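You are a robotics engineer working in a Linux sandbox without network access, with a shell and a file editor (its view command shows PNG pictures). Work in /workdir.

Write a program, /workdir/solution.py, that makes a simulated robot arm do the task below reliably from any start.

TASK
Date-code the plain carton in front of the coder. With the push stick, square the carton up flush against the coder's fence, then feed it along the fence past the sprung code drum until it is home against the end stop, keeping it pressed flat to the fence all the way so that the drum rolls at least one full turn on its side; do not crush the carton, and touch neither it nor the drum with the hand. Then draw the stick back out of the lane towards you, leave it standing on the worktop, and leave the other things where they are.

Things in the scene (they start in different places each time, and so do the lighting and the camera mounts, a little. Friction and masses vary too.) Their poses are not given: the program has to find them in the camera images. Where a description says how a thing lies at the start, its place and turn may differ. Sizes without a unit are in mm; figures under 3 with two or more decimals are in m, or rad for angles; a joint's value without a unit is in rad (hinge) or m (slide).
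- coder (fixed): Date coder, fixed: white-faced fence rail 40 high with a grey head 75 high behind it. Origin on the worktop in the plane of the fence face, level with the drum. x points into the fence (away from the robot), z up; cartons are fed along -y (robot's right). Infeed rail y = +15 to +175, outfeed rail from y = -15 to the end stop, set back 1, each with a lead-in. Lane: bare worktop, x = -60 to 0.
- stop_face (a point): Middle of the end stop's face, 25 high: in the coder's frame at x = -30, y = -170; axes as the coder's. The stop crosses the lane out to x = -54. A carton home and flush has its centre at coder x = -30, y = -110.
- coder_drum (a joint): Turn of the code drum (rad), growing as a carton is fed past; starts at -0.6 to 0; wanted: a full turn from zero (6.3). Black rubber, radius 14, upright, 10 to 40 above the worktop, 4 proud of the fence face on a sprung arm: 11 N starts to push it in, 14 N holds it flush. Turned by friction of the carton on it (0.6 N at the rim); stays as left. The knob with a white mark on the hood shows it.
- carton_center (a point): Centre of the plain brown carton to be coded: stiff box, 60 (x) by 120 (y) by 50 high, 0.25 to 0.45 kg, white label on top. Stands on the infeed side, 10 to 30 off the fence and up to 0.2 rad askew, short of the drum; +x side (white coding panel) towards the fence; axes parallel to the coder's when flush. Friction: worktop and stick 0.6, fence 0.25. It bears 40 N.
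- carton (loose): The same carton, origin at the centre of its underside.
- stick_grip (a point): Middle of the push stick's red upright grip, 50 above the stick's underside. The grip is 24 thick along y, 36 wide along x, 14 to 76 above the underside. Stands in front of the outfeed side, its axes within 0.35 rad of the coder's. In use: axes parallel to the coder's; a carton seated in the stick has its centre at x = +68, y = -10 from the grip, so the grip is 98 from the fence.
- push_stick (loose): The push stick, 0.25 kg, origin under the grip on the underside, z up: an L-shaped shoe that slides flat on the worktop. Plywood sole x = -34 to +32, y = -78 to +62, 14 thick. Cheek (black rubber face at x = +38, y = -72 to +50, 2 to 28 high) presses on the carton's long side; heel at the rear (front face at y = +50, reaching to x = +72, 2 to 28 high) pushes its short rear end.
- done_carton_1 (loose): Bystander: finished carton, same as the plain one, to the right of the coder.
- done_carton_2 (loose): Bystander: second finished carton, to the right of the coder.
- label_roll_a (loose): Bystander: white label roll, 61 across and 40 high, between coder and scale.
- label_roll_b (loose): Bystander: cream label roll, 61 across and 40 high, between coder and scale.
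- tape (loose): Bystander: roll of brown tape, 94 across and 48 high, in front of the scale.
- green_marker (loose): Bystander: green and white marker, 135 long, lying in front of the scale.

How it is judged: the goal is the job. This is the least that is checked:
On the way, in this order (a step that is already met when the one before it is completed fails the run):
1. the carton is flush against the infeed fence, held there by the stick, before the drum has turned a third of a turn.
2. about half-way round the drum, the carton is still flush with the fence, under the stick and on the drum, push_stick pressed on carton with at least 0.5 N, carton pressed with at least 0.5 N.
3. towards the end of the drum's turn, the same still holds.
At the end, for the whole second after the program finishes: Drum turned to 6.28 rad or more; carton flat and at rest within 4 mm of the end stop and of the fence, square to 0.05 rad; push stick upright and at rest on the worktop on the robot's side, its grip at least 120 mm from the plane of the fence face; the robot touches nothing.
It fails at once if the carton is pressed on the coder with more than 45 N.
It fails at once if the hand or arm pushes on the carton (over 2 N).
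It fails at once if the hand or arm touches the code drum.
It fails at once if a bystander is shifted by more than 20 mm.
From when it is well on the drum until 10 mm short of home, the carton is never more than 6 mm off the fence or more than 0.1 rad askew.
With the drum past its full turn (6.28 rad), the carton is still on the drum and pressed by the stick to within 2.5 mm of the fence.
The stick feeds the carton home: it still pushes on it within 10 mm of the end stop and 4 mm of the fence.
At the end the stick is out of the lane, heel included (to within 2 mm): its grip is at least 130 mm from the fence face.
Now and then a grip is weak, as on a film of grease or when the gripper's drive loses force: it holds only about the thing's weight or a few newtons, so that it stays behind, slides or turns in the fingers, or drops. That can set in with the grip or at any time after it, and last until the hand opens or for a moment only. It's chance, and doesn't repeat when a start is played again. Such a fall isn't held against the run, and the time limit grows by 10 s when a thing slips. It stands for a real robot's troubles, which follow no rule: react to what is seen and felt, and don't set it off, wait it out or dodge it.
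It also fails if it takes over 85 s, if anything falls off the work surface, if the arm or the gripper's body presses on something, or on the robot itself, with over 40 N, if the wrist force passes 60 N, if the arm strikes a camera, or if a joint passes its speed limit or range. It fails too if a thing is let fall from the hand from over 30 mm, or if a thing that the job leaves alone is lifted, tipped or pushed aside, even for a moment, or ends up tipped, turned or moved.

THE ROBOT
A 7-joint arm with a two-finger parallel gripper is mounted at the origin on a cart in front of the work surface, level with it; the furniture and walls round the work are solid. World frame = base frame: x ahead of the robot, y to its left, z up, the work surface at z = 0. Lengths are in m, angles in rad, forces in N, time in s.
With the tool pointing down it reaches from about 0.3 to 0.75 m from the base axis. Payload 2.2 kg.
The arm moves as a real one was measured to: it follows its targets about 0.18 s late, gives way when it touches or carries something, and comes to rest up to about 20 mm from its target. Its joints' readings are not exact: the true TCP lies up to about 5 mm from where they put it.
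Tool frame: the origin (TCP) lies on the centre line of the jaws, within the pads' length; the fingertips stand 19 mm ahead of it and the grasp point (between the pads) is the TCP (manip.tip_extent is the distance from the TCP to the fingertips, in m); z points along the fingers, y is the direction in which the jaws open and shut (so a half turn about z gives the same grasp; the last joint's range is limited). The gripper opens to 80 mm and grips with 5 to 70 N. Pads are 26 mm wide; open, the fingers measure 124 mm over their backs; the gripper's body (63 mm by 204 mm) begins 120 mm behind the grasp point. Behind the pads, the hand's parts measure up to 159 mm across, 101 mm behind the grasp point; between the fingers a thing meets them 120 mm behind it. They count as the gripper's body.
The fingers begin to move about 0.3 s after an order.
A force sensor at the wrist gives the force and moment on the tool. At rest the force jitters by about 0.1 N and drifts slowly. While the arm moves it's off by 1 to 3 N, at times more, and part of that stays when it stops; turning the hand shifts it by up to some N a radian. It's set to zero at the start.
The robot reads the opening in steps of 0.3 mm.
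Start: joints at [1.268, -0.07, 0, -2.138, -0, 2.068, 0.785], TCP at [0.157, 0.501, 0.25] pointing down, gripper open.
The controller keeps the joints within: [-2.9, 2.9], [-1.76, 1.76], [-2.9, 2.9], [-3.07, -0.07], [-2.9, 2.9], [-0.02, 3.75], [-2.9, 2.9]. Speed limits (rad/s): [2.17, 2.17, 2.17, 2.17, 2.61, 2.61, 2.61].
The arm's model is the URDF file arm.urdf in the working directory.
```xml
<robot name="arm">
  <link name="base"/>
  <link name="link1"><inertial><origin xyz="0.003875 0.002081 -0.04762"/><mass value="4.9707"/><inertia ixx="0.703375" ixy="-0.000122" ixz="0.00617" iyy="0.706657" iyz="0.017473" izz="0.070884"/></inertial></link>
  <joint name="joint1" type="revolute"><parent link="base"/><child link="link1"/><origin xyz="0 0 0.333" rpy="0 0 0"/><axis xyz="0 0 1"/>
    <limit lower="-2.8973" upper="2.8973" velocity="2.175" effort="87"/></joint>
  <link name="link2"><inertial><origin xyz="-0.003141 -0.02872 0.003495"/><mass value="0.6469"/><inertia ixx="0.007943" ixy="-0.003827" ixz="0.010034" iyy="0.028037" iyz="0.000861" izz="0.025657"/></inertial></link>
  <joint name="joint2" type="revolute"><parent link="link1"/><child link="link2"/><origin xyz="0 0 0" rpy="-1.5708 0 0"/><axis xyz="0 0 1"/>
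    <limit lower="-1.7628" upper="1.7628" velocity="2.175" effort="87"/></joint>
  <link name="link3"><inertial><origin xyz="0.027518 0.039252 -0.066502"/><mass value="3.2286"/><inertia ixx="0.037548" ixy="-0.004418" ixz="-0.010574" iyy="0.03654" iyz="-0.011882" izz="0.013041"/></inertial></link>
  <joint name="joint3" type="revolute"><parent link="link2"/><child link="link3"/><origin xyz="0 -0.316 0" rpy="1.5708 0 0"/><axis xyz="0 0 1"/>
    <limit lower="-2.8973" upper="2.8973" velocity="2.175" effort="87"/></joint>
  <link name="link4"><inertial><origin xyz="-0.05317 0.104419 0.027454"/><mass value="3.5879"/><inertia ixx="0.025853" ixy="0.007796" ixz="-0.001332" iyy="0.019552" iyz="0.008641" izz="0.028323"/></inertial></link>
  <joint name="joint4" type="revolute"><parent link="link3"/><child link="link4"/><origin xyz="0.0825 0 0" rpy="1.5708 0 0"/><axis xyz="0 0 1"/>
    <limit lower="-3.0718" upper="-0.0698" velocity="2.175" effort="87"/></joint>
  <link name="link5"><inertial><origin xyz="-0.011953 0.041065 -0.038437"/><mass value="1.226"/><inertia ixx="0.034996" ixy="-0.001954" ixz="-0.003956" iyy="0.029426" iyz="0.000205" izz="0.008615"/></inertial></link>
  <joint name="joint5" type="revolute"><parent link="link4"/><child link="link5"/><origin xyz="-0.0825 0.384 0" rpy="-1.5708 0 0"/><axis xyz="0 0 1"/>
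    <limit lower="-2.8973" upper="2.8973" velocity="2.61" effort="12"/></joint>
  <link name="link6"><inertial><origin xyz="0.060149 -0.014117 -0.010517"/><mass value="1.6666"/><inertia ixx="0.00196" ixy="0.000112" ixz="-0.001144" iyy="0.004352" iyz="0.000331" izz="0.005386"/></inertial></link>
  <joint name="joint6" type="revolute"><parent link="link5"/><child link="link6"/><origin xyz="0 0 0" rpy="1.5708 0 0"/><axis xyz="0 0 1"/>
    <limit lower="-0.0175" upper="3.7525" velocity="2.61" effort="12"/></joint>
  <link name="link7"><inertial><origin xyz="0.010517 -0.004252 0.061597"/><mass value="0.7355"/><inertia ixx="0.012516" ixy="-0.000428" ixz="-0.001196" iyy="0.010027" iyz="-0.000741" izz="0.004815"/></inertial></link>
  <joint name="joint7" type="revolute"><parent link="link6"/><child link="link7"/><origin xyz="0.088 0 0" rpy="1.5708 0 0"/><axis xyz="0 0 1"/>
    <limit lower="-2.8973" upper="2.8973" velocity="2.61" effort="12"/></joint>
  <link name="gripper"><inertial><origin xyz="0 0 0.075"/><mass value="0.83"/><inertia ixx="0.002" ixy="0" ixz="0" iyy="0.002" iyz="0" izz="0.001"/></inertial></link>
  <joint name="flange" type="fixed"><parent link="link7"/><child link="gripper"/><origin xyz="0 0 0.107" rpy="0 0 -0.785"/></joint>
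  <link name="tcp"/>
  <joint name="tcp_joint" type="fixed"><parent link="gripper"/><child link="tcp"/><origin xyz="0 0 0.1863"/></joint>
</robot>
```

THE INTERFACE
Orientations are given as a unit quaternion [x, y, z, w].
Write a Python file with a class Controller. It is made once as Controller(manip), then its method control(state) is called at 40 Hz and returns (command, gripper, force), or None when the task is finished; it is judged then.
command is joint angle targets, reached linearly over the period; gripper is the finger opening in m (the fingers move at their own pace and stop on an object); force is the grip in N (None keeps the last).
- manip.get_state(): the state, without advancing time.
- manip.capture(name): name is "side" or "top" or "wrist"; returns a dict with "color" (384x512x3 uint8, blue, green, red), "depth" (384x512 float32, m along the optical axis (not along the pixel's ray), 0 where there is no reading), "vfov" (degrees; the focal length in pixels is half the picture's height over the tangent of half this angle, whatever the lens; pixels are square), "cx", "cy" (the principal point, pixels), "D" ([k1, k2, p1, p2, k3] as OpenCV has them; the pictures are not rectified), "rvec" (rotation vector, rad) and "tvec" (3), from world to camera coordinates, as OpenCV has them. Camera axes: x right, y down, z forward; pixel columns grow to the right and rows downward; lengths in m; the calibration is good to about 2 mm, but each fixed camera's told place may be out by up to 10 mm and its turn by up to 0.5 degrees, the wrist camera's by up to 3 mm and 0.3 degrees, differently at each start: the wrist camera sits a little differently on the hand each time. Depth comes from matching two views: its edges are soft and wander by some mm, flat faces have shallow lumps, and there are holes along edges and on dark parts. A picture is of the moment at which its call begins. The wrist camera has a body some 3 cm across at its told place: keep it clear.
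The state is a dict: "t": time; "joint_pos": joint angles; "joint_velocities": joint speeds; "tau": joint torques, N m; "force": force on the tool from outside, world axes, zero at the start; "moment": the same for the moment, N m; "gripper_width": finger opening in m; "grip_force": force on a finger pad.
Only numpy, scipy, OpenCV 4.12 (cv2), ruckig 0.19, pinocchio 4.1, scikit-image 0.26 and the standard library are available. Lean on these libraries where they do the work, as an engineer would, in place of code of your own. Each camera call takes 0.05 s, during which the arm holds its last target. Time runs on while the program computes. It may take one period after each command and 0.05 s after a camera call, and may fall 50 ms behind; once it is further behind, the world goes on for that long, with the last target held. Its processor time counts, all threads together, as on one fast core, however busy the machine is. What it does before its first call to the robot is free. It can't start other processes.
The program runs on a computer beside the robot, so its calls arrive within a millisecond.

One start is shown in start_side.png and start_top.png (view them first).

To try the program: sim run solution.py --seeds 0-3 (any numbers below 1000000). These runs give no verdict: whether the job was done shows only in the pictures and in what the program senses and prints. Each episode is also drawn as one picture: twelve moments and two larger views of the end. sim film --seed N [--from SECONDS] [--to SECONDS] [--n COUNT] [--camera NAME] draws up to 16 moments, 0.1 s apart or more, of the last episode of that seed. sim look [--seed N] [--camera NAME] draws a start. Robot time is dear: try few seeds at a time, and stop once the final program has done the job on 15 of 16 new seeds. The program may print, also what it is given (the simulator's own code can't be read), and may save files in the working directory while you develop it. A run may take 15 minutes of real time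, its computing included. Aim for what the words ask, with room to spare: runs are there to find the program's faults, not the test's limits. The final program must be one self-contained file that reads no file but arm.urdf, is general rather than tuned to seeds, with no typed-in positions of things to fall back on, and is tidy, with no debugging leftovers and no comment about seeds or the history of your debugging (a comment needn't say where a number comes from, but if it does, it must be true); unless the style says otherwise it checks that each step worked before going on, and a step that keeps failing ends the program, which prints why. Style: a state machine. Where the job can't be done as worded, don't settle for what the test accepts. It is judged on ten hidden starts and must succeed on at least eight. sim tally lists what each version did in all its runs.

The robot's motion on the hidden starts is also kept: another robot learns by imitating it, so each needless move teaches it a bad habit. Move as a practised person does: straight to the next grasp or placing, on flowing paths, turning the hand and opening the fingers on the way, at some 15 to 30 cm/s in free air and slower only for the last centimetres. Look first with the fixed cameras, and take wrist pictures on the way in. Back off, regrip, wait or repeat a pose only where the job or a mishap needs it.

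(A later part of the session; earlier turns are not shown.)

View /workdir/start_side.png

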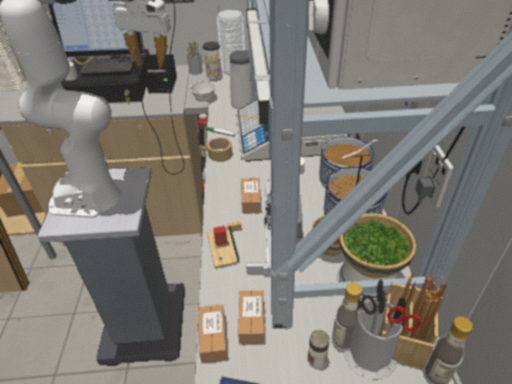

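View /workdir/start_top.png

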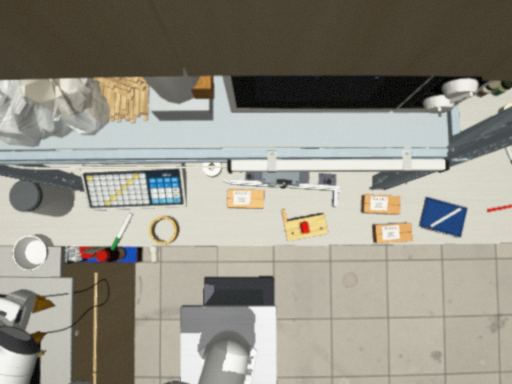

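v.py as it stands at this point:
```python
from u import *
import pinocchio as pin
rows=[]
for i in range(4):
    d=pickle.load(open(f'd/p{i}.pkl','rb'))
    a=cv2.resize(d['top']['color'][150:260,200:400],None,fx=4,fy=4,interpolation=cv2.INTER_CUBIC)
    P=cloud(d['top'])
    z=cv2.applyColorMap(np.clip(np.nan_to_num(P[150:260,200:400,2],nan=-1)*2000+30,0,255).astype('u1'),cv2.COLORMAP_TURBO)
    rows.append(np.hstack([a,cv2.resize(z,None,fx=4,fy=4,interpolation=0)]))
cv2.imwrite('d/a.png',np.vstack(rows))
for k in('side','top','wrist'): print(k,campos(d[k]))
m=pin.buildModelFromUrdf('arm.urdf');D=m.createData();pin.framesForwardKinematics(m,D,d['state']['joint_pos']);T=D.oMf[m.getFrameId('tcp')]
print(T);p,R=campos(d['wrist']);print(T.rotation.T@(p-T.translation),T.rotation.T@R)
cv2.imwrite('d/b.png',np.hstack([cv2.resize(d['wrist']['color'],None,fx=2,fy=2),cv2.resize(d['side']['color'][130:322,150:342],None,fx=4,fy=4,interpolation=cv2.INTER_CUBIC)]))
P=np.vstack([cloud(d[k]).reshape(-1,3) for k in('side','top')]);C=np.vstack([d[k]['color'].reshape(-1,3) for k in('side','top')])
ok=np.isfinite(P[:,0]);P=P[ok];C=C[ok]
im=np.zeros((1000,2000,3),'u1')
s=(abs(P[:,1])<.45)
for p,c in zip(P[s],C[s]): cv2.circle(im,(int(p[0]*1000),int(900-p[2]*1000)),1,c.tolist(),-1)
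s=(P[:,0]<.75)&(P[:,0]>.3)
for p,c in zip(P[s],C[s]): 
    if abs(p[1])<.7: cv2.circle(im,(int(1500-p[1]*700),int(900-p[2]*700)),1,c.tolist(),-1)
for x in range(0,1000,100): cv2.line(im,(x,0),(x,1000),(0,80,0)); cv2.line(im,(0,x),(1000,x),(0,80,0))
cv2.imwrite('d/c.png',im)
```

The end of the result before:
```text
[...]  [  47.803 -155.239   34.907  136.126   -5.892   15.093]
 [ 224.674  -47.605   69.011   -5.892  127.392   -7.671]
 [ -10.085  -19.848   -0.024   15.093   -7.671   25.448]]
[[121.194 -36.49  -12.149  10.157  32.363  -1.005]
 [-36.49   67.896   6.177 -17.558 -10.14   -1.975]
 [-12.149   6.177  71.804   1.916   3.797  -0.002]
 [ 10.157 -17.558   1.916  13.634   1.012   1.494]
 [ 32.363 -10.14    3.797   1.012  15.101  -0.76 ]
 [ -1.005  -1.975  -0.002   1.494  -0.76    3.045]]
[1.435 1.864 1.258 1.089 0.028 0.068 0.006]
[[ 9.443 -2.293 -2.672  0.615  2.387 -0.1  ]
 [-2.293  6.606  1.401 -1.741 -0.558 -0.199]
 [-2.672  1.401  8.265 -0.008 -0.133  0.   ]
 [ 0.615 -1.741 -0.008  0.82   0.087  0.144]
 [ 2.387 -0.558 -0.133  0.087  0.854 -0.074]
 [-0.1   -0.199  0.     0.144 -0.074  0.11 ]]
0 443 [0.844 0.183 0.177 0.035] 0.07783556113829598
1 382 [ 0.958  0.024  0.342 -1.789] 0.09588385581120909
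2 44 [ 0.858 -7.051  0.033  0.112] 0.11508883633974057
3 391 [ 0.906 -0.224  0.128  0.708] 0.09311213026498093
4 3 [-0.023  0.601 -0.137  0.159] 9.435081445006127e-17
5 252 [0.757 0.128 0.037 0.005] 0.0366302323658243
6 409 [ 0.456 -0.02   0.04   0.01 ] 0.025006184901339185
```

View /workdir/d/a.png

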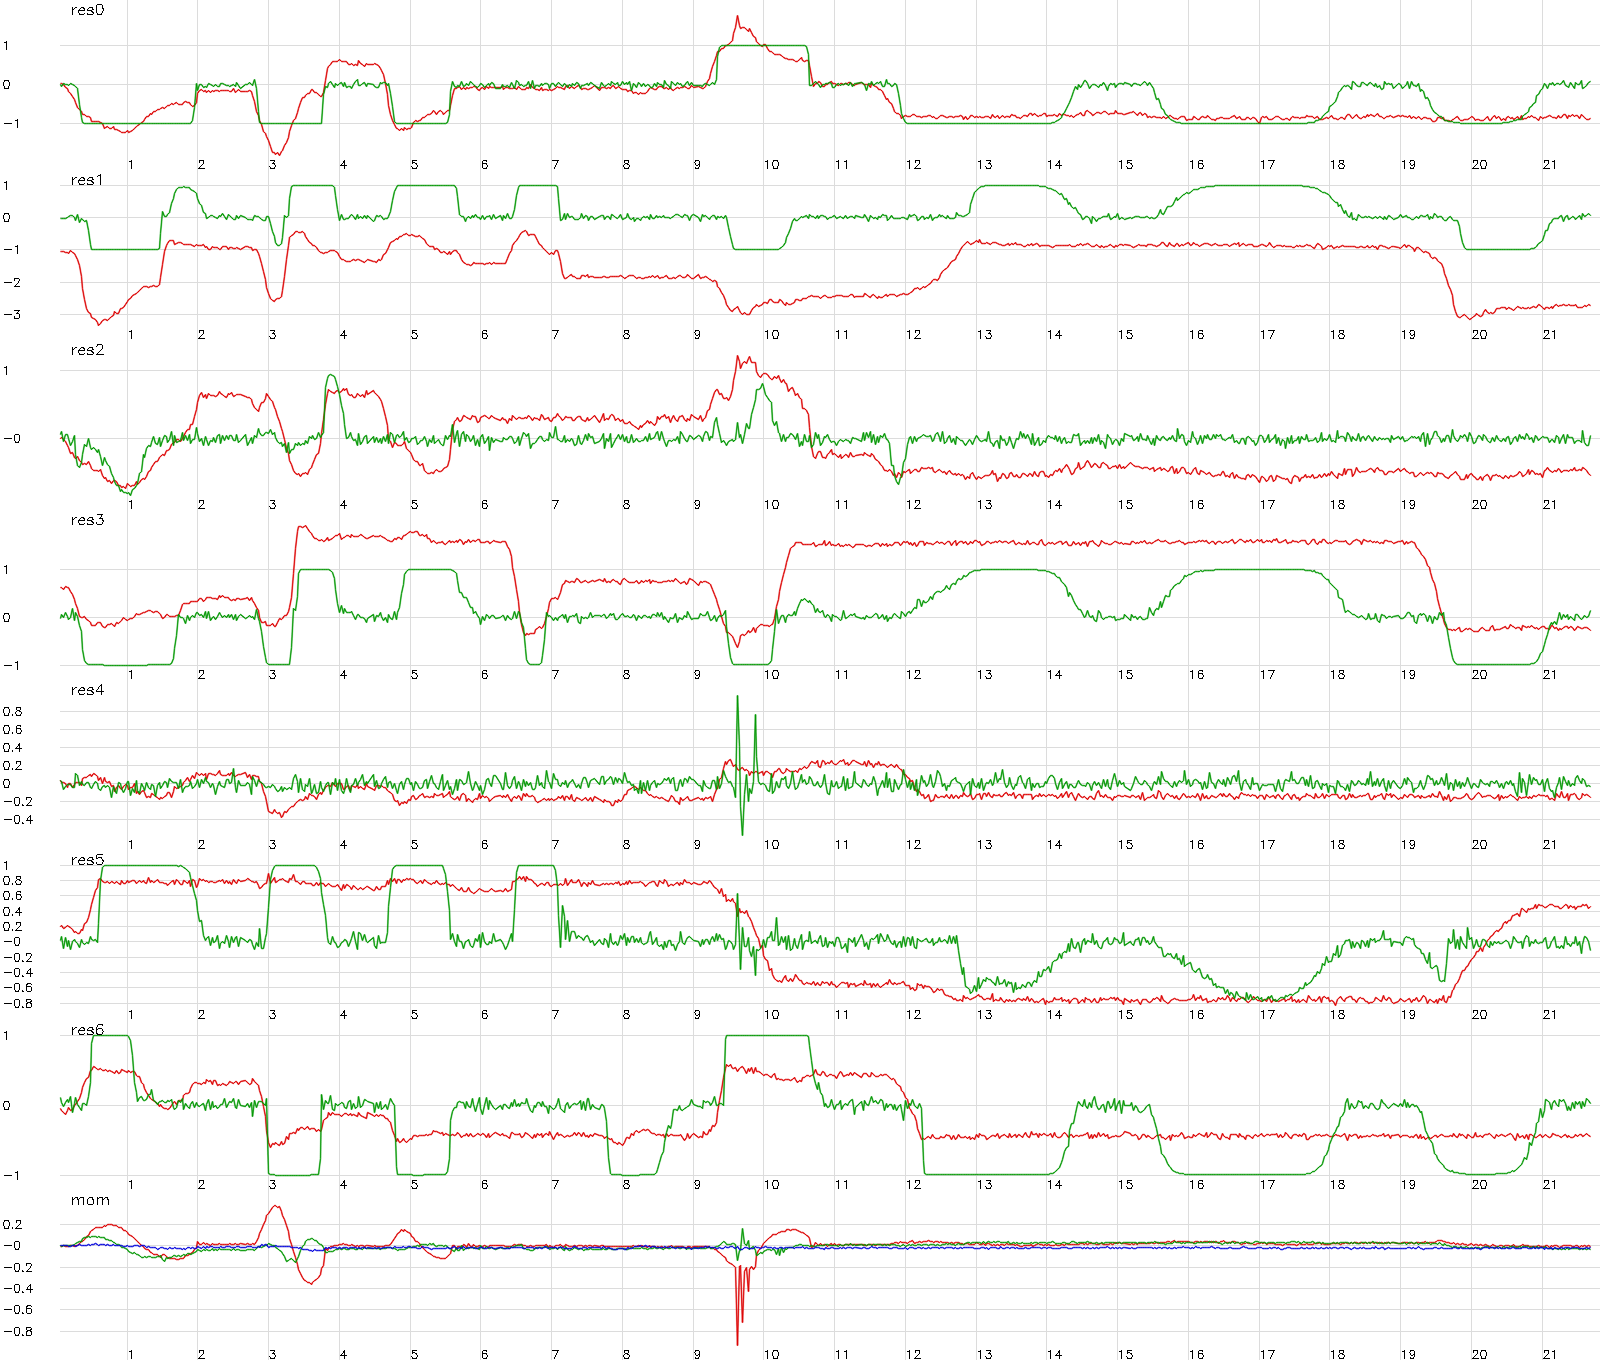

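```bash
cd /workdir; cat > solution.py <<'E'
"""Date-code a carton: square it on the coder's fence with the push stick and feed it home.

Planar poses are (x, y, yaw); hand poses are (x, y, z, yaw) with the tool pointing down.
Units are m, rad, N and s.
"""
from dataclasses import dataclass
from enum import Enum, auto

import cv2
import numpy as np
import pinocchio as pin
from scipy.ndimage import uniform_filter1d
from scipy.optimize import least_squares
from scipy.spatial.transform import Rotation
from scipy.special import expit

PERIOD = 0.025
CAPTURE_TIME = 0.05

# Shapes: upright boxes (x0, x1, y0, y1, height) in each thing's own frame.
CARTON = np.array([[-30, 30, -60, 60, 50]]) / 1000
STICK = np.array([[-34, 32, -78, 62, 14],      # sole
                  [32, 38, -72, 50, 28],       # cheek
                  [32, 72, 50, 62, 28],        # heel
                  [-18, 18, -12, 12, 76]]) / 1000  # grip
CODER = np.array([[0, 15, 0, 175, 40],         # infeed rail
                  [1, 15, -188, 0, 40],        # outfeed rail
                  [-54, 1, -180, -170, 40],    # end stop
                  [4, 90, -46, 74, 75]]) / 1000    # head
SEAT = np.array([0.068, -0.010, 0.0])   # a seated carton in the stick's frame
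FLUSH_X = -0.098                        # grip in the coder's frame, carton flush
HOME_Y = -0.100                         # grip in the coder's frame, carton home
PARK_X = -0.143                         # grip in the coder's frame, stick put away
OUT_OF_LANE_X = -0.135
DRUM_RADIUS = 0.014
DRUM_SPRING = 14.0                      # holds the drum flush
DRUM_REACH = 0.070                      # carton centre to drum while they touch
KNOB = np.array([0.010, 0.0])
KNOB_HEIGHT = 0.086

GRIP_HEIGHT = 0.042                     # low on the grip, so that pressing does not tip the stick
OPEN_WIDTH = 0.058
GRIP_FORCE = 70.0
PRESS_ON_DRUM = 24.0
PRESS_OFF_DRUM = 13.0
PRESS_DOWN = 2.5
PRESS_RATE = 35.0                       # N/s
STOP_FORCE = 6.0                        # rise in feed force that marks the end stop
CLEARANCE = 0.010                       # heel to carton on the way round it
MAX_TRIES = 5


class Failure(Exception):
    """The job cannot go on."""


class Slip(Exception):
    """The stick is no longer held firmly."""


# ---------------------------------------------------------------- planar geometry

def rot(angle):
    c, s = np.cos(angle), np.sin(angle)
    return np.array([[c, -s], [s, c]])


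def to_world(frame, points):
    return points @ rot(frame[2]).T + frame[:2]


def to_local(frame, points):
    return (points - frame[:2]) @ rot(frame[2])


def compose(frame, pose):
    return np.r_[to_world(frame, np.asarray(pose[:2])), frame[2] + pose[2]]


def relative(frame, pose):
    return np.r_[to_local(frame, np.asarray(pose[:2])), pose[2] - frame[2]]


def planar(hand):
    return hand[[0, 1, 3]]


def at_height(pose, z):
    return np.array([pose[0], pose[1], z, pose[2]])


def corners(boxes):
    return boxes[:, [0, 2, 1, 2, 1, 3, 0, 3]].reshape(-1, 2)


def outline_distance(boxes, points):
    """Signed distance from points to the footprint of boxes, negative inside."""
    x, y = points[:, 0], points[:, 1]
    return np.min([np.maximum(np.maximum(x0 - x, x - x1), np.maximum(y0 - y, y - y1))
                   for x0, x1, y0, y1, _ in boxes], axis=0)


# ---------------------------------------------------------------- perception

class Camera:
    def __init__(self, manip, name, stride):
        self.manip, self.name, self.stride = manip, name, stride
        self.rays = None

    def look(self):
        picture = self.manip.capture(self.name)
        focal = picture["depth"].shape[0] / 2 / np.tan(np.radians(picture["vfov"]) / 2)
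        matrix = np.array([[focal, 0, picture["cx"]], [0, focal, picture["cy"]], [0, 0, 1]])
        if self.rays is None:
            rows, cols = (a[::self.stride, ::self.stride] for a in np.indices(picture["depth"].shape))
            pixels = np.c_[cols.ravel(), rows.ravel()].astype(np.float32)
            flat = cv2.undistortPoints(pixels[:, None], matrix, picture["D"])[:, 0]
            self.rays = np.c_[flat, np.ones(len(flat))]
        return View(picture, matrix, self.rays, self.stride)


class View:
    """One picture as coloured world points, levelled so that the worktop is z = 0."""

    CELL = 0.004        # of the height map
    BAND = 0.007        # either side of an outline that is fitted
    LEVEL_TOLERANCE = 0.004
    EDGE_SHRINK = 0.8   # pixels by which soft depth edges shrink a top face

    def __init__(self, picture, matrix, rays, stride):
        self.picture, self.matrix = picture, matrix
        rotation = cv2.Rodrigues(picture["rvec"])[0]
        self.told_eye = -rotation.T @ picture["tvec"]
        depth = picture["depth"][::stride, ::stride].ravel()
        seen = depth > 0
        offsets = (rays[seen] * depth[seen, None]) @ rotation
        self.colours = picture["color"][::stride, ::stride].reshape(-1, 3)[seen]
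        normal, drop = self._worktop_plane(offsets[::11])
        self.levelling = Rotation.align_vectors([[0, 0, 1]], [normal])[0].as_matrix()
        self.eye = np.r_[self.told_eye[:2], drop]
        self.floor = self.told_eye[2] - drop
        self.points = offsets @ self.levelling.T + self.eye

    def _worktop_plane(self, offsets):
        """The worktop's normal, and its distance below the camera."""
        x, y, z = (offsets + self.told_eye).T
        near = offsets[(x > 0.3) & (np.hypot(x, y) < 0.75) & (np.abs(z) < 0.025)]
        if len(near) < 100:
            raise Failure("the worktop is not in view")
        design = np.c_[near[:, :2], np.ones(len(near))]
        plane = np.array([0, 0, np.percentile(near[:, 2], 35)])
        for tolerance in (0.008, 0.005, 0.004, 0.003):
            flat = np.abs(design @ plane - near[:, 2]) < tolerance
            plane = np.linalg.lstsq(design[flat], near[flat, 2], rcond=None)[0]
        normal = np.r_[-plane[:2], 1.0]
        size = np.linalg.norm(normal)
        return normal / size, -plane[2] / size

    def red_tops(self):
        """Centres of the red patches that are as high as the top of the stick's grip."""
        blue, green, red = self.colours.astype(float).T
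        x, y, z = self.points.T
        found = self.points[(red > 2.2 * green) & (red > 2.2 * blue) & (red > 30)
                            & (np.abs(z - STICK[-1, 4]) < 0.012) & (np.hypot(x, y) < 0.75), :2]
        centres = []
        while len(found) >= 10:
            crowd = np.linalg.norm(found - found[0], axis=1) < 0.05
            if crowd.sum() >= 10:
                centres.append(found[crowd].mean(axis=0))
            found = found[~crowd]
        return centres

    def search(self, shape, guess, reach, turn):
        """Best match of a shape to the height map near a guess: (pose, rms height error)."""
        margin, ceiling, unseen_cost = 0.008, 0.095, 0.016 ** 2
        half = np.ceil((np.abs(corners(shape)).max(axis=0) + margin
                        + np.abs(corners(shape)).max() * np.sin(turn)) / self.CELL).astype(int)
        shift = int(np.ceil(reach / self.CELL))
        size = 2 * (half + shift) + 1
        low = self.points[(self.points[:, 2] < ceiling) & (self.points[:, 2] > -0.02)]
        cells = np.rint(to_local(guess, low[:, :2]) / self.CELL).astype(int) + half + shift
        inside = np.all((cells >= 0) & (cells < size), axis=1)
        index = np.ravel_multi_index(cells[inside].T, size)
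        count = np.bincount(index, minlength=size.prod())
        total = np.bincount(index, low[inside, 2], minlength=size.prod())
        heights = (total / np.maximum(count, 1)).reshape(size).astype(np.float32)
        seen = (count > 0).reshape(size).astype(np.float32)
        base = heights ** 2 + (1 - seen) * np.float32(unseen_cost)

        best = (np.inf, None)
        for yaw in np.linspace(-turn, turn, 2 * int(np.ceil(turn / 0.035)) + 1):
            model = np.zeros(2 * half + 1, np.float32)
            for box in shape:
                polygon = (to_world((0, 0, yaw), corners(box[None])) / self.CELL + half)[:, ::-1]
                cv2.fillConvexPoly(model, np.rint(polygon * 16).astype(np.int32), box[4], shift=4)
            mask = cv2.dilate((model > 0).astype(np.float32), np.ones((5, 5)))
            cost = (cv2.matchTemplate(base, mask, cv2.TM_CCORR)
                    - 2 * cv2.matchTemplate(heights, model, cv2.TM_CCORR)
                    + cv2.matchTemplate(seen, model ** 2, cv2.TM_CCORR)) / mask.sum()
            place = np.array(np.unravel_index(cost.argmin(), cost.shape))
            if cost.min() < best[0]:
                best = (cost.min(), compose(guess, np.r_[(place - shift) * self.CELL, yaw]))
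        return best[1], np.sqrt(max(best[0], 0))

    def fit(self, shape, guess):
        """Fit the outlines of a shape's top faces; the pose, or None if they do not match."""
        edges = []
        for height in np.unique(shape[:, 4]):
            solid = shape[shape[:, 4] >= height]
            points = self.points[self.points[:, 2] < height + self.LEVEL_TOLERANCE]
            drop = self.eye[2] - height + self.LEVEL_TOLERANCE / 2
            cuts = self.eye[:2] + (points[:, :2] - self.eye[:2]) * (drop / (self.eye[2] - points[:, 2:]))
            near = np.flatnonzero(np.abs(outline_distance(solid, to_local(guess, cuts))) < self.BAND)
            near = near[::1 + len(near) // 1200]
            on_top = expit((points[near, 2] - height + self.LEVEL_TOLERANCE) / 0.0007)
            edges.append((solid, cuts[near], on_top, self.EDGE_SHRINK * drop / self.matrix[0, 0]))
        if sum(edge[2].sum() for edge in edges) < 40:
            return None

        def misfit(pose):
            return np.concatenate([
                expit(-(outline_distance(solid, to_local(pose, cuts)) + shrink) / 0.001) - on_top
                for solid, cuts, on_top, shrink in edges])

        result = least_squares(misfit, guess, x_scale=[1, 1, 15], method="lm", ftol=1e-4, max_nfev=40)
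        return result.x if np.mean(np.abs(result.fun) > 0.5) < 0.15 else None

    def locate(self, shape, guess, reach, turn):
        return self.fit(shape, self.search(shape, guess, reach, turn)[0])

    def front_edge(self, y):
        """World x of the worktop's front edge near a world y, or None if it is not in view."""
        x, along, z = self.points.T
        top = x[(np.abs(z) < 0.003) & (np.abs(along - y) < 0.06) & (x > 0.25)]
        return np.percentile(top, 0.5) if len(top) > 100 else None

    def knob_angle(self, coder):
        """Turn of the drum modulo 2 pi from the knob's white mark, or None if it is hidden."""
        local = to_local(coder, self.points[:, :2])
        knob = local[(np.linalg.norm(local - KNOB, axis=1) < 0.018)
                     & (np.abs(self.points[:, 2] - KNOB_HEIGHT) < 0.004)]
        if len(knob) < 20:
            return None
        centre = np.array(cv2.minEnclosingCircle(knob.astype(np.float32))[0])
        grid = np.mgrid[-20:21, -20:21].reshape(2, -1).T * 0.0004
        grid = grid[np.linalg.norm(grid, axis=1) < 0.008]
        disc = np.c_[to_world(coder, centre + grid), np.full(len(grid), KNOB_HEIGHT)]
        pixels = cv2.projectPoints((disc - self.eye) @ self.levelling + self.told_eye, self.picture["rvec"],
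                                   self.picture["tvec"], self.matrix, self.picture["D"])[0].astype(np.float32)
        grey = cv2.remap(self.picture["color"], pixels, None, cv2.INTER_LINEAR).mean(axis=(1, 2))
        if grey.min() == 0 or grey.max() < 2.5 * np.median(grey):
            return None
        mark = grid[grey > (grey.max() + np.median(grey)) / 2]
        if len(mark) < 10:
            return None
        axis = np.linalg.eigh(np.cov(mark.T))[1][:, 1]
        axis *= np.sign(axis @ mark.mean(axis=0))
        return np.arctan2(-axis[1], -axis[0])


# ---------------------------------------------------------------- motion

class Path:
    """A timed polyline of hand poses with rounded corners, from rest to rest."""

    METRIC = np.array([1, 1, 1, 0.12])
    ACCELERATION = 0.6
    STEP = 0.005

    def __init__(self, start_time, start, legs=()):
        """Each leg is (end pose, speed, length rounded off either side of its end)."""
        self.start_time = start_time
        self.nudges = []
        poses, speeds = [start], [0.0]
        points = [start] + [leg[0] for leg in legs]
        lengths = np.linalg.norm(np.diff(points, axis=0) * self.METRIC, axis=1)
        for i, (end, speed, rounding) in enumerate(legs):
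            entry = leave = end
            if i + 1 < len(legs):
                entry = end + (points[i] - end) * min(rounding / max(lengths[i], 1e-9), 0.5)
                leave = end + (points[i + 2] - end) * min(rounding / max(lengths[i + 1], 1e-9), 0.5)
            u = np.linspace(0, 1, 41)[1:, None]
            poses += [*(poses[-1] + (entry - poses[-1]) * u),
                      *((1 - u) ** 2 * entry + 2 * u * (1 - u) * end + u ** 2 * leave)]
            speeds += [speed] * 80
        poses, speeds = np.array(poses), np.array(speeds)
        moved = np.r_[True, np.linalg.norm(np.diff(poses, axis=0), axis=1) > 1e-8]
        poses, speeds = poses[moved], speeds[moved]
        times = self._timing(poses, speeds) if len(poses) > 2 else np.zeros(len(poses))
        smoothing = 0.1
        ticks = np.arange(-smoothing, times[-1] + smoothing + self.STEP, self.STEP)
        samples = np.column_stack([np.interp(ticks, times, column) for column in poses.T])
        self.samples = uniform_filter1d(samples, int(2 * smoothing / self.STEP), axis=0, mode="nearest")
        self.end_time = start_time + (ticks[-1] - ticks[0] if legs else 0)

    def _timing(self, poses, speeds):
        steps = np.diff(poses, axis=0) * self.METRIC
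        lengths = np.linalg.norm(steps, axis=1)
        bends = np.linalg.norm(np.diff(steps / lengths[:, None], axis=0), axis=1)
        curvature = 2 * bends / (lengths[1:] + lengths[:-1]) + 1e-9
        squared = np.r_[0, np.minimum(speeds[1:-1] ** 2, self.ACCELERATION / curvature), 0]
        gain = 2 * self.ACCELERATION * np.r_[0, np.cumsum(lengths)]
        squared = np.minimum.accumulate(squared - gain) + gain
        squared = np.minimum.accumulate((squared + gain)[::-1])[::-1] - gain
        speeds = np.sqrt(np.maximum(squared, 0))
        return np.r_[0, np.cumsum(2 * lengths / (speeds[1:] + speeds[:-1] + 1e-9))]

    def nudge(self, time, offset, duration):
        """Blend an offset into the rest of the path."""
        self.nudges.append((time, offset, duration))
        self.end_time = max(self.end_time, time + duration)

    def __call__(self, time):
        place = np.clip((time - self.start_time) / self.STEP, 0, len(self.samples) - 1.001)
        i = int(place)
        pose = self.samples[i] + (place - i) * (self.samples[i + 1] - self.samples[i])
        for start, offset, duration in self.nudges:
            u = np.clip((time - start) / duration, 0, 1)
            pose = pose + offset * u ** 3 * (10 - 15 * u + 6 * u * u)
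        return pose


@dataclass
class Press:
    """What the hand is to exert on the stick, in the axes of the coder."""
    yaw: float                  # of those axes
    into_fence: float = None    # None leaves x and yaw under position control
    moment: float = 0.0
    carry_drag: bool = True     # follow the measured drag along the fence


class Servo:
    """Turns a path and a wanted push into joint targets for the compliant arm."""

    # The arm's impedance, delay, friction and sag, fitted to its logged torques.
    JOINT_STIFFNESS = np.diag([40.0, 30, 50, 25, 35, 25, 10])
    JOINT_DAMPING = np.diag([4.0, 6, 5, 5, 3, 2, 1])
    FLANGE_STIFFNESS = np.repeat([400.0, 15.0], 3)
    FLANGE_DAMPING = np.repeat([37.0, 2.0], 3)
    FRICTION = np.array([0.85, 0.95, 0.75, 0.9, 0.7, 0.75, 0.45])
    SAG = np.array([0, -1.8, 0, 0.7, 0, 0, 0])
    DELAY = 0.085

    POSE_GAIN, POSE_INTEGRAL = 0.5, 3.0
    FORCE_INTEGRAL = 2.0
    POSE_WINDUP = np.repeat([0.02, 0.06], 3)
    FORCE_WINDUP = np.array([7, 0, 6, 0, 0, 0.7])

    def __init__(self):
        self.model = pin.buildModelFromUrdf("arm.urdf")
        self.data = self.model.createData()
        self.tcp, self.flange = self.model.getFrameId("tcp"), self.model.getFrameId("gripper")
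        self.time = self.joints = self.path = self.press = None
        self.lead = 0.0
        self.pose_trim, self.force_trim = np.zeros(6), np.zeros(6)
        self.raw, self.zero, self.drag = np.zeros(6), np.zeros(6), np.zeros(2)

    def sense(self, state):
        self.dt = PERIOD if self.time is None else min(state["t"] - self.time, 0.1)
        self.time = state["t"]
        pin.framesForwardKinematics(self.model, self.data, state["joint_pos"])
        self.placement = self.data.oMf[self.tcp].copy()
        turned = self.placement.rotation
        self.hand = np.r_[self.placement.translation, np.arctan2(turned[1, 0], turned[0, 0])]
        self.raw += 0.5 * (np.r_[state["force"], state["moment"]] - self.raw)
        if self.joints is None:
            self.joints = np.array(state["joint_pos"])
            self.hold(self.hand)

    def tare(self):
        self.zero = self.raw.copy()

    def exerted(self, yaw):
        """Force and moment that the hand exerts, in axes turned by yaw."""
        return self._axes(yaw).T @ (self.zero - self.raw)

    def hold(self, pose):
        self.path = Path(self.time, pose)

    def follow(self, legs):
        start = self.time + self.DELAY
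        self.path = Path(start, self.path(start), legs)

    def goal(self):
        return self.path(np.inf)

    def moving(self):
        return self.time < self.path.end_time

    def let_go(self):
        """Drop every push and the corrections that went with it."""
        self.press = None
        for trim in (self.pose_trim, self.force_trim, self.drag):
            trim[:] = 0

    @staticmethod
    def _axes(yaw):
        return np.kron(np.eye(2), pin.rpy.rpyToMatrix(0, 0, yaw))

    @staticmethod
    def _error(pose, placement):
        wanted = pin.rpy.rpyToMatrix(np.pi, 0, pose[3])
        return np.r_[pose[:3] - placement.translation, pin.log3(wanted @ placement.rotation.T)]

    def _jacobian(self, frame):
        return pin.computeFrameJacobian(self.model, self.data, self.joints, frame, pin.LOCAL_WORLD_ALIGNED)

    def _solve(self, pose):
        """Move self.joints to a pose, joint 3 held at zero; returns the Jacobian and its inverse."""
        for _ in range(3):
            jacobian = self._jacobian(self.tcp)
            inverse = np.linalg.inv(np.vstack([jacobian, np.eye(7)[2]]))
            error = self._error(pose, pin.updateFramePlacement(self.model, self.data, self.tcp))
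            self.joints = self.joints + inverse @ np.r_[error, -self.joints[2]]
        return jacobian, inverse[:, :6]

    def _push(self, error):
        """The wrench to exert, and the pose error without the force-controlled axes."""
        press = self.press
        axes, felt = self._axes(press.yaw), self.exerted(press.yaw)
        on_fence = press.into_fence is not None
        forced = np.array([on_fence, False, True, False, False, on_fence])
        wanted = np.array([press.into_fence or 0, 0, -PRESS_DOWN, 0, 0, press.moment])
        self.force_trim = np.clip(self.force_trim + self.FORCE_INTEGRAL * self.dt * forced * (wanted - felt),
                                  -self.FORCE_WINDUP, self.FORCE_WINDUP)
        if press.carry_drag:
            self.drag += min(self.dt / 0.15, 1) * (np.clip(0.75 * felt[:2], [-6, -16], [6, 6]) - self.drag)
        wrench = np.where(forced, wanted + self.force_trim, np.r_[self.drag, np.zeros(4)])
        return axes @ wrench, axes @ (~forced * (axes.T @ error))

    def command(self):
        when, h = self.time + self.DELAY + self.lead, 0.04
        before, pose, after = (self.path(when + k * h) for k in (-1, 0, 1))
        jacobian, inverse = self._solve(pose)
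        planar_inverse = inverse[:, [0, 1, 2, 5]]
        velocity = planar_inverse @ (after - before) / (2 * h)
        acceleration = planar_inverse @ (after - 2 * pose + before) / h ** 2

        wrench, error = np.zeros(6), self._error(self.path(self.time), self.placement)
        if self.press:
            wrench, error = self._push(error)
        self.pose_trim = np.clip(self.pose_trim + self.POSE_INTEGRAL * self.dt * error,
                                 -self.POSE_WINDUP, self.POSE_WINDUP)

        flange = self._jacobian(self.flange)
        stiffness = self.JOINT_STIFFNESS + flange.T * self.FLANGE_STIFFNESS @ flange
        damping = self.JOINT_DAMPING + flange.T * self.FLANGE_DAMPING @ flange
        torque = (pin.crba(self.model, self.data, self.joints) @ acceleration + damping @ velocity
                  + self.FRICTION * np.tanh(velocity / 0.02) + self.SAG + jacobian.T @ wrench)
        target = (self.joints + np.linalg.solve(stiffness, torque)
                  + inverse @ (self.POSE_GAIN * error + self.pose_trim))
        return np.clip(target, self.model.lowerPositionLimit + 0.02, self.model.upperPositionLimit - 0.02)


# ---------------------------------------------------------------- the job

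class Step(Enum):
    SURVEY = auto()
    REACH = auto()
    GRIP = auto()
    GO_ROUND = auto()
    SQUARE = auto()
    FEED = auto()
    WITHDRAW = auto()
    REGRIP = auto()
    RELEASE = auto()
    DONE = auto()


class Controller:
    """State machine. A state is a generator: it yields once a period and returns the next state."""

    def __init__(self, manip):
        self.manip = manip
        self.servo = Servo()
        self.top, self.wrist = Camera(manip, "top", 1), Camera(manip, "wrist", 2)
        self.handlers = {
            Step.SURVEY: self.survey, Step.REACH: self.reach, Step.GRIP: self.grip,
            Step.GO_ROUND: self.go_round, Step.SQUARE: self.square, Step.FEED: self.feed,
            Step.WITHDRAW: self.withdraw, Step.REGRIP: self.regrip, Step.RELEASE: self.release}
        self.entries = dict.fromkeys(Step, 0)
        self.state = None
        self.width = OPEN_WIDTH
        self.coder = self.carton = self.stick = None    # world poses, as last seen
        self.hand_on_stick = np.zeros(3)
        self.floor = 0.0
        self.edge = None                                # world x of the worktop's front edge
        self.wall = None                                # coder x of the grip when pressed flush
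        self.drum_turn = self.drum_read_at = None
        self.home = False
        self.enter(Step.SURVEY)

    def enter(self, step):
        self.step = step
        self.entries[step] += 1
        if self.entries[step] > MAX_TRIES:
            raise Failure(f"{step.name} has been tried {MAX_TRIES} times")
        self.running = self.handlers[step]() if step is not Step.DONE else None

    def control(self, state):
        self.state = state
        self.servo.sense(state)
        try:
            while self.step is not Step.DONE:
                try:
                    next(self.running)
                    return self.servo.command(), self.width, GRIP_FORCE
                except StopIteration as finished:
                    self.enter(finished.value)
                except Slip as slip:
                    self.say(f"slip: {slip}")
                    self.enter(Step.REGRIP)
        except Failure as failure:
            self.say(f"FAILED: {failure}")
        return None

    # ------------------------------------------------------------ helpers

    def say(self, text):
        print(f"{self.servo.time:5.1f} s {self.step.name}: {text}")

    def refresh(self):
        self.state = self.manip.get_state()
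        self.servo.sense(self.state)

    def look(self):
        """Take a wrist picture without breaking stride; returns it with the hand's planar pose."""
        self.servo.lead = CAPTURE_TIME / 2
        yield
        self.servo.lead = 0.0
        hand = planar(self.servo.hand)
        view = self.wrist.look()
        self.refresh()
        yield
        return view, hand

    def find(self, view, name, shape, guess, reach, turn):
        pose = view.locate(shape, guess, reach, turn)
        if pose is None:
            raise Failure(f"the wrist camera does not find the {name}")
        yield
        return pose

    def held_stick(self):
        """The held stick's pose in the coder's frame, going by the hand."""
        return relative(self.coder, compose(planar(self.servo.hand), relative(self.hand_on_stick, np.zeros(3))))

    def hand_for(self, stick):
        """The hand pose that puts the held stick at a pose in the coder's frame."""
        return at_height(compose(compose(self.coder, stick), self.hand_on_stick), self.floor + GRIP_HEIGHT)

    def felt(self):
        return self.servo.exerted(self.coder[2])

    def feel_grip(self):
        if self.state["grip_force"] < 0.4 * GRIP_FORCE:
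            raise Slip(f"the grip has fallen to {self.state['grip_force']:.0f} N")

    def see_grip(self, view, hand):
        """Check in a picture that the stick is still where it was in the fingers."""
        expected = compose(hand, relative(self.hand_on_stick, np.zeros(3)))
        stick = view.fit(STICK, expected)
        if stick is None:
            raise Slip("the stick is not where it was in the fingers")
        offset = relative(stick, hand)
        moved = np.linalg.norm((offset - self.hand_on_stick)[:2])
        if moved > 0.004 or abs(offset[2] - self.hand_on_stick[2]) > 0.06:
            raise Slip(f"the stick has moved {moved * 1000:.0f} mm in the fingers")
        self.stick = stick
        return offset

    def see_carton(self, view, guess):
        """Update the coder and the carton from a picture; returns the carton in the coder's frame."""
        coder = view.fit(CODER, self.coder)
        yield
        self.carton = yield from self.find(view, "carton", CARTON, guess, 0.035, 0.2)
        return relative(self.coder if coder is None else coder, self.carton)

    def read_drum(self, view, carton_y):
        """Follow the drum's turn by its knob, counting whole turns from the carton's travel."""
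        angle = view.knob_angle(self.coder)
        if angle is None:
            return
        place = np.clip(carton_y, -DRUM_REACH, DRUM_REACH)
        expected = 0.0 if self.drum_turn is None else self.drum_turn
        expected += ((DRUM_REACH if self.drum_turn is None else self.drum_read_at) - place) / DRUM_RADIUS
        self.drum_turn = angle + 2 * np.pi * np.round((expected - angle) / (2 * np.pi))
        self.drum_read_at = place

    def press_on_fence(self):
        """Update the push on the fence, and aim it so that both ends of the carton stay flush."""
        press, felt = self.servo.press, self.felt()
        grip_y = self.held_stick()[1]
        carton_y = grip_y + SEAT[1]
        wanted = np.interp(carton_y, [-DRUM_REACH - 0.015, -DRUM_REACH, DRUM_REACH + 0.005, DRUM_REACH + 0.03],
                           [PRESS_OFF_DRUM, PRESS_ON_DRUM, PRESS_ON_DRUM, PRESS_OFF_DRUM])
        limit = PRESS_RATE * self.servo.dt
        press.into_fence += np.clip(wanted - press.into_fence, -limit, limit)
        on_drum = np.interp(abs(carton_y), [DRUM_REACH - 0.004, DRUM_REACH + 0.002], [1, 0])
        drum_force = min(on_drum * DRUM_SPRING, press.into_fence)
        drag_lever = 0.075
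        press.moment = drag_lever * felt[1] + drum_force * grip_y - (press.into_fence - drum_force) * SEAT[1]
        return wanted

    def pressing(self):
        """One period of pressing on the fence, watching for the fingers sliding along the grip."""
        self.feel_grip()
        beyond = self.held_stick()[0] - self.wall
        if beyond > 0.005:
            raise Slip(f"the hand has gone {beyond * 1000:.0f} mm past the fence's reach")
        return self.press_on_fence()

    def guarded(self, steps, check):
        """Run a generator, calling a check once a period."""
        while True:
            check()
            try:
                next(steps)
            except StopIteration as finished:
                return finished.value
            yield

    def until(self, condition):
        while self.servo.moving() and not condition():
            yield

    def arrive(self, tolerance=None):
        yield from self.until(lambda: False)
        deadline = self.servo.time + 1.0
        while tolerance and np.linalg.norm((self.servo.hand - self.servo.goal())[:3]) > tolerance:
            if self.servo.time > deadline:
                raise Failure("the hand does not reach its goal")
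            yield

    def wait(self, duration):
        end = self.servo.time + duration
        while self.servo.time < end:
            yield

    def open_fingers(self):
        self.width = OPEN_WIDTH
        deadline = self.servo.time + 2.0
        while self.state["gripper_width"] < 0.042:
            if self.servo.time > deadline:
                raise Failure("the fingers do not open")
            yield

    # ------------------------------------------------------------ states

    def survey(self):
        """Find the stick, the coder and the carton roughly with the top camera."""
        view = self.top.look()
        sticks = [view.search(STICK, np.r_[top, 0.0], 0.008, 0.7) for top in view.red_tops()]
        if not sticks:
            yield
            return Step.SURVEY
        self.stick, stick_error = min(sticks, key=lambda match: match[1])
        outfeed = compose(self.stick, (0.15, 0.10, 0))
        self.coder, coder_error = view.search(CODER, outfeed, 0.11, 0.42)
        self.carton, carton_error = view.search(CARTON, compose(self.coder, (-0.05, 0.13, 0)), 0.06, 0.28)
        self.refresh()
        if max(stick_error, coder_error, carton_error) > 0.022:
            self.say("the top picture does not match the stick, the coder and the carton")
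            yield
            return Step.SURVEY
        return Step.REACH

    def reach(self):
        """Swing over to the stick and down round its grip, correcting by wrist pictures on the way."""
        servo = self.servo
        start, grasp = servo.hand, at_height(self.stick, GRIP_HEIGHT)
        above = at_height(self.stick, 0.155)
        bearing = (np.arctan2(start[1], start[0]) + np.arctan2(above[1], above[0])) / 2
        radius = np.hypot(*above[:2])
        via = np.array([radius * np.cos(bearing), radius * np.sin(bearing), 0.21, (start[3] + 2 * above[3]) / 3])
        servo.follow([(via, 0.30, 0.2), (above, 0.28, 0.05),
                      (at_height(self.stick, GRIP_HEIGHT + 0.02), 0.16, 0), (grasp, 0.07, 0)])
        yield from self.until(lambda: np.linalg.norm((servo.hand - grasp)[:2]) < 0.17)

        view, _ = yield from self.look()
        rough = self.stick
        self.stick = yield from self.find(view, "stick", STICK, rough, 0.032, 0.1)
        self.floor = view.floor
        servo.path.nudge(servo.time + servo.DELAY, at_height(self.stick, self.floor + GRIP_HEIGHT) - grasp, 0.5)
        shift = np.r_[(self.stick - rough)[:2], 0]
        self.coder = yield from self.find(view, "coder", CODER, self.coder + shift, 0.012, 0.035)
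        self.carton = yield from self.find(view, "carton", CARTON, self.carton + shift, 0.016, 0.1)
        self.edge = view.front_edge(self.carton[1])
        yield from self.until(lambda: servo.hand[2] < 0.135)

        view, _ = yield from self.look()
        self.stick = yield from self.find(view, "stick", STICK, self.stick, 0.008, 0.035)
        self.floor = view.floor
        servo.path.nudge(servo.time + servo.DELAY,
                         at_height(self.stick, self.floor + GRIP_HEIGHT) - servo.goal(), 0.35)
        yield from self.until(lambda: servo.time > servo.path.end_time - 0.25)
        return Step.GRIP

    def grip(self):
        """Close on the grip, then carry on with whatever the job needs next."""
        servo = self.servo
        self.width = 0.0
        deadline = servo.time + 1.6
        while self.state["grip_force"] < 0.85 * GRIP_FORCE and servo.time < deadline:
            if self.state["gripper_width"] > 0.036:
                servo.tare()
            yield
        self.feel_grip()
        if abs(self.state["gripper_width"] - 0.024) > 0.006:
            raise Slip(f"the fingers closed to {self.state['gripper_width'] * 1000:.0f} mm")
        view, hand = yield from self.look()
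        self.stick = yield from self.find(view, "stick", STICK, self.stick, 0.008, 0.035)
        self.hand_on_stick = relative(self.stick, hand)
        servo.press = Press(self.coder[2])
        if self.home:
            return Step.WITHDRAW
        carton = to_world(relative(self.stick, self.carton), corners(CARTON))
        heel_in_place = carton[:, 1].max() < STICK[2, 2] + 0.003 and carton[:, 0].min() < STICK[2, 1]
        return Step.SQUARE if heel_in_place else Step.GO_ROUND

    def go_round(self):
        """Slide the stick along the front of the carton until its heel is behind it, and close in."""
        servo = self.servo
        carton = to_world(relative(self.coder, self.carton), corners(CARTON))
        front, rear, outer = carton[:, 1].min(), carton[:, 1].max(), carton[:, 0].min()
        # Turning the stick draws its heel in, which keeps the grip on the worktop where room is short.
        for yaw in np.arange(0, 0.26, 0.05):
            shoe = to_world((0, 0, yaw), corners(STICK))
            heel = to_world((0, 0, yaw), corners(STICK[2:3]))
            lane = outer - CLEARANCE - shoe[:, 0].max()
            beside = np.array([lane, front - CLEARANCE - heel[:, 1].max(), yaw])
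            behind = np.array([lane, rear + CLEARANCE - STICK[2, 2], yaw])
            if self.edge is None or min(compose(self.coder, p)[0] for p in (beside, behind)) > self.edge + 0.012:
                break
        hooked = np.array([outer - STICK[1, 1] - 0.012, behind[1], 0])
        legs = [(self.hand_for(behind), 0.18, 0.018), (self.hand_for(hooked), 0.10, 0.008), *self.closing_in()]
        now = self.held_stick()
        if now[1] > beside[1]:
            beside[1] = min(now[1], behind[1])
        servo.follow([(self.hand_for(beside), 0.18, 0.03 if beside[1] > now[1] + 0.03 else 0), *legs])
        yield from self.guarded(self.until(lambda: self.held_stick()[1] > beside[1] - 0.04), self.feel_grip)
        self.see_grip(*(yield from self.look()))
        yield from self.guarded(self.until(lambda: self.held_stick()[1] > hooked[1] - 0.02
                                           and self.held_stick()[0] > hooked[0]), self.feel_grip)
        return Step.SQUARE

    def closing_in(self):
        """Legs that seat the carton in the stick and take it up to the fence."""
        carton = relative(self.coder, self.carton)
        seated = carton[1] - SEAT[1] - (0.003 if carton[1] > DRUM_REACH + 0.015 else 0)
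        touch = min(max(carton[0] - SEAT[0], self.held_stick()[0]), FLUSH_X - 0.002)
        return [(self.hand_for((touch, seated, 0)), 0.05, 0.005),
                (self.hand_for((FLUSH_X, seated, 0)), 0.035, 0)]

    def square(self):
        """Push the carton up to the fence, press it flush and check that it is."""
        servo = self.servo
        if not servo.moving():
            servo.follow(self.closing_in())
        self.wall = FLUSH_X + 0.002
        yield from self.guarded(self.until(lambda: self.felt()[0] > 11 or servo.time > servo.path.end_time - 0.2),
                                self.feel_grip)
        servo.press.into_fence = max(self.felt()[0], 0.0)
        deadline = servo.time + 2.0
        while self.felt()[0] < self.pressing() - 2.0:
            if servo.time > deadline:
                raise Slip("the push on the fence does not build up")
            yield

        def check():
            view, hand = yield from self.look()
            self.see_grip(view, hand)
            return (yield from self.see_carton(view, compose(self.stick, SEAT)))

        carton = yield from self.guarded(check(), self.pressing)
        gap = -carton[0] - CARTON[0, 1]
        self.say(f"carton {gap * 1000:.1f} mm off the fence, {carton[2]:.3f} rad askew")
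        if gap > 0.003 or abs(carton[2]) > 0.04:
            return Step.SQUARE
        self.wall = self.held_stick()[0]
        return Step.FEED

    def feed(self):
        """Feed the pressed carton past the drum until the end stop is felt."""
        servo = self.servo
        now = self.held_stick()
        servo.hold(self.hand_for((self.wall, now[1], 0)))
        slow_from = min(HOME_Y + 0.012, now[1])
        servo.follow([(self.hand_for((self.wall, slow_from, 0)), 0.06, 0),
                      (self.hand_for((self.wall, HOME_Y - 0.020, 0)), 0.02, 0)])

        def pressing():
            self.pressing()
            if self.felt()[0] < 0.45 * servo.press.into_fence:
                raise Slip("the push on the fence has gone")
            if np.linalg.norm(self.felt()[:2]) > 40:
                raise Failure("the carton is jammed")

        def past_drum():
            for mark in (0.090, 0.030, -0.015, -0.060):
                if mark < now[1]:
                    yield from self.until(lambda: self.held_stick()[1] < mark)
                    view, hand = yield from self.look()
                    self.see_grip(view, hand)
                    yield
                    self.read_drum(view, relative(self.coder, self.stick)[1] + SEAT[1])
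            yield from self.until(lambda: self.held_stick()[1] < HOME_Y + 0.010)

        def to_stop():
            servo.press.carry_drag = False
            sliding = 0.25 * PRESS_OFF_DRUM + 6
            yield from self.until(lambda: -self.felt()[1] > sliding + STOP_FORCE)
            servo.hold(self.hand_for((self.wall, self.held_stick()[1], 0)))
            view, hand = yield from self.look()
            self.see_grip(view, hand)
            return (yield from self.see_carton(view, compose(self.stick, SEAT)))

        yield from self.guarded(past_drum(), pressing)
        carton = yield from self.guarded(to_stop(), pressing)
        short = carton[1] - HOME_Y - SEAT[1]
        self.say(f"carton {short * 1000:.1f} mm short of the end stop")
        self.home = short < 0.003
        return Step.WITHDRAW if self.home else Step.FEED

    def withdraw(self):
        """Ease off, lift the heel away from the carton's end and draw the stick out of the lane."""
        servo = self.servo
        now = self.held_stick()
        servo.hold(servo.hand)
        servo.let_go()
        servo.press = Press(self.coder[2])
        free = max(now[1], HOME_Y + 0.007)
        servo.follow([(self.hand_for((now[0] - 0.007, free, now[2])), 0.04, 0.005),
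                      (self.hand_for((min(PARK_X, now[0] - 0.01), free, now[2])), 0.12, 0)])
        yield from self.guarded(self.arrive(), self.feel_grip)
        view, hand = yield from self.look()
        self.stick = yield from self.find(view, "stick", STICK, compose(self.coder, self.held_stick()), 0.05, 0.2)
        if relative(self.coder, self.stick)[0] > OUT_OF_LANE_X:
            raise Slip("the stick has stayed in the lane")
        return Step.RELEASE

    def regrip(self):
        """Stop pushing, open the fingers and centre them on the grip again."""
        servo = self.servo
        servo.let_go()
        servo.hold(at_height(planar(servo.hand), self.floor + GRIP_HEIGHT))
        seated = self.wall is not None and not self.home
        if seated:
            now = self.held_stick()
            servo.hold(self.hand_for((min(now[0], self.wall), now[1], now[2])))
        yield from self.open_fingers()
        view, hand = yield from self.look()
        self.stick = yield from self.find(view, "stick", STICK, hand, 0.06, 0.45)
        if not self.home:
            carton = compose(self.stick, SEAT) if seated else self.carton
            self.carton = yield from self.find(view, "carton", CARTON, carton, 0.04, 0.28)
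        servo.follow([(at_height(self.stick, self.floor + GRIP_HEIGHT), 0.08, 0)])
        yield from self.until(lambda: servo.time > servo.path.end_time - 0.25)
        return Step.GRIP

    def release(self):
        """Let go of the stick, rise clear of it and check the result."""
        servo = self.servo
        servo.let_go()
        servo.hold(servo.hand)
        yield from self.open_fingers()
        servo.follow([(servo.goal() + [0, 0, 0.09, 0], 0.2, 0)])
        yield from self.arrive()
        view, _ = yield from self.look()
        carton = yield from self.see_carton(view, self.carton)
        stick = relative(self.coder, (yield from self.find(view, "stick", STICK, self.stick, 0.016, 0.1)))
        self.read_drum(view, carton[1])
        gap, short = -carton[0] - CARTON[0, 1], carton[1] - HOME_Y - SEAT[1]
        if self.drum_turn is None:
            raise Failure("the drum's knob could not be read")
        report = (f"drum at {self.drum_turn:.2f} rad, carton {gap * 1000:.1f} mm off the fence, "
                  f"{short * 1000:.1f} mm short of the stop and {carton[2]:.3f} rad askew, "
                  f"grip {-stick[0] * 1000:.0f} mm from the fence")
        if self.drum_turn < 2 * np.pi or max(gap, short) > 0.004 or abs(carton[2]) > 0.05 or stick[0] > -0.13:
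            raise Failure(report)
        self.say(f"done: {report}")
        return Step.DONE
E
cat > tp.py <<'E'
import pickle,time,numpy as np,cv2
cv2.setNumThreads(1)
from solution import *
np.set_printoptions(precision=4,suppress=True,linewidth=170)
class Fake:
    def capture(s,n): return s.pic
f=Fake();top=Camera(f,'top',1);wr=Camera(f,'wrist',2)
for i in range(4):
    f.pic=pickle.load(open(f'd/p{i}.pkl','rb'))['top'];t=time.process_time();v=top.look();t1=time.process_time()
    S=[v.search(STICK,np.r_[p,0],.008,.7) for p in v.red_tops()];s=min(S,key=lambda m:m[1])
    c=v.search(CODER,compose(s[0],(.15,.1,0)),.11,.42);k=v.search(CARTON,compose(c[0],(-.05,.13,0)),.06,.28)
    print(len(S),c,relative(c[0],s[0]),s[1],relative(c[0],k[0]),k[1],v.front_edge(0),t1-t,time.process_time()-t1)
log,im=pickle.load(open('d/id.pkl','rb'))
for j in (2,3,4,6,7,8,9):
    f.pic=im[j];t=time.process_time();v=wr.look();T=[time.process_time()-t];R=[]
    for sh,g,a,b in((STICK,s[0],.032,.1),(CODER,c[0],.02,.035),(CARTON,k[0],.02,.1)):
        t=time.process_time();R.append(v.locate(sh,g,a,b));T.append(time.process_time()-t)
    print(j,*R,round(v.floor,4),v.front_edge(0),v.knob_angle(R[1]) if R[1] is not None else 0,np.array(T))
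E
OMP_NUM_THREADS=1 OPENBLAS_NUM_THREADS=1 python3 tp.py
```

```text
1 (array([ 0.5513, -0.1912,  0.035 ]), np.float32(0.015108743)) [-0.138 -0.108  0.   ] 0.009809542 [-0.058  0.134 -0.14 ] 0.012187789 0.367635258697041 0.045272606999999965 0.15022393700000003
1 (array([ 0.5229, -0.1719,  0.105 ]), np.float32(0.01471787)) [-0.1368 -0.1344 -0.105 ] 0.009229392 [-0.058  0.126  0.   ] 0.011565553 0.3458707125510528 0.014588645000000011 0.143550615
1 (array([ 0.5494, -0.139 , -0.105 ]), np.float32(0.0145980045)) [-0.1352 -0.1474 -0.035 ] 0.010506647 [-0.05   0.138 -0.21 ] 0.011432114 0.3591033385744096 0.008552234000000047 0.14513670599999995
1 (array([ 0.5607, -0.1627, -0.14  ]), np.float32(0.014064039)) [-0.13  -0.104  0.   ] 0.009618796 [-0.05   0.142  0.14 ] 0.011815663 0.3747439889579096 0.010417594000000086 0.144861256
2 [ 0.4048 -0.2459 -0.211 ] [ 0.5429 -0.1641 -0.1197] [ 0.5119 -0.021  -0.0268] 0.002 0.35313353990773466 -0.38096244402580276 [0.0132 0.0179 0.0123 0.0092]
3 [ 0.4053 -0.2467 -0.2016] [ 0.5434 -0.1647 -0.1186] [ 0.5121 -0.022  -0.0223] 0.002 0.35291224946018696 -0.37072445397860965 [0.0033 0.0173 0.012  0.0093]
4 [ 0.4055 -0.2468 -0.2019] [ 0.5436 -0.1634 -0.1178] [ 0.5116 -0.0219 -0.0092] 0.0018 0.35370386743388826 None [0.0035 0.0174 0.0124 0.0092]
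6 [ 0.416  -0.2148 -1.7079] [ 0.5437 -0.16   -0.1182] [ 0.5121 -0.0186 -0.0241] 0.0022 0.3546089753557408 None [0.003  0.0288 0.0113 0.0094]
7 [ 0.3728 -0.2689 -0.1797] [ 0.544  -0.1633 -0.1196] [ 0.5125 -0.0198 -0.0292] 0.0021 0.3889159633513634 -0.34842047475596527 [0.0029 0.0334 0.0124 0.0105]
8 None [ 0.5447 -0.1643 -0.1226] [ 0.5124 -0.0219 -0.0145] 0.0021 0.3566717102933859 -0.39452134441123937 [0.0029 0.0361 0.0116 0.0094]
9 None [ 0.5436 -0.1642 -0.1178] [ 0.513  -0.0217 -0.0444] 0.002 0.3533687628758871 -0.3539810074896255 [0.0031 0.0315 0.0126 0.0098]
```

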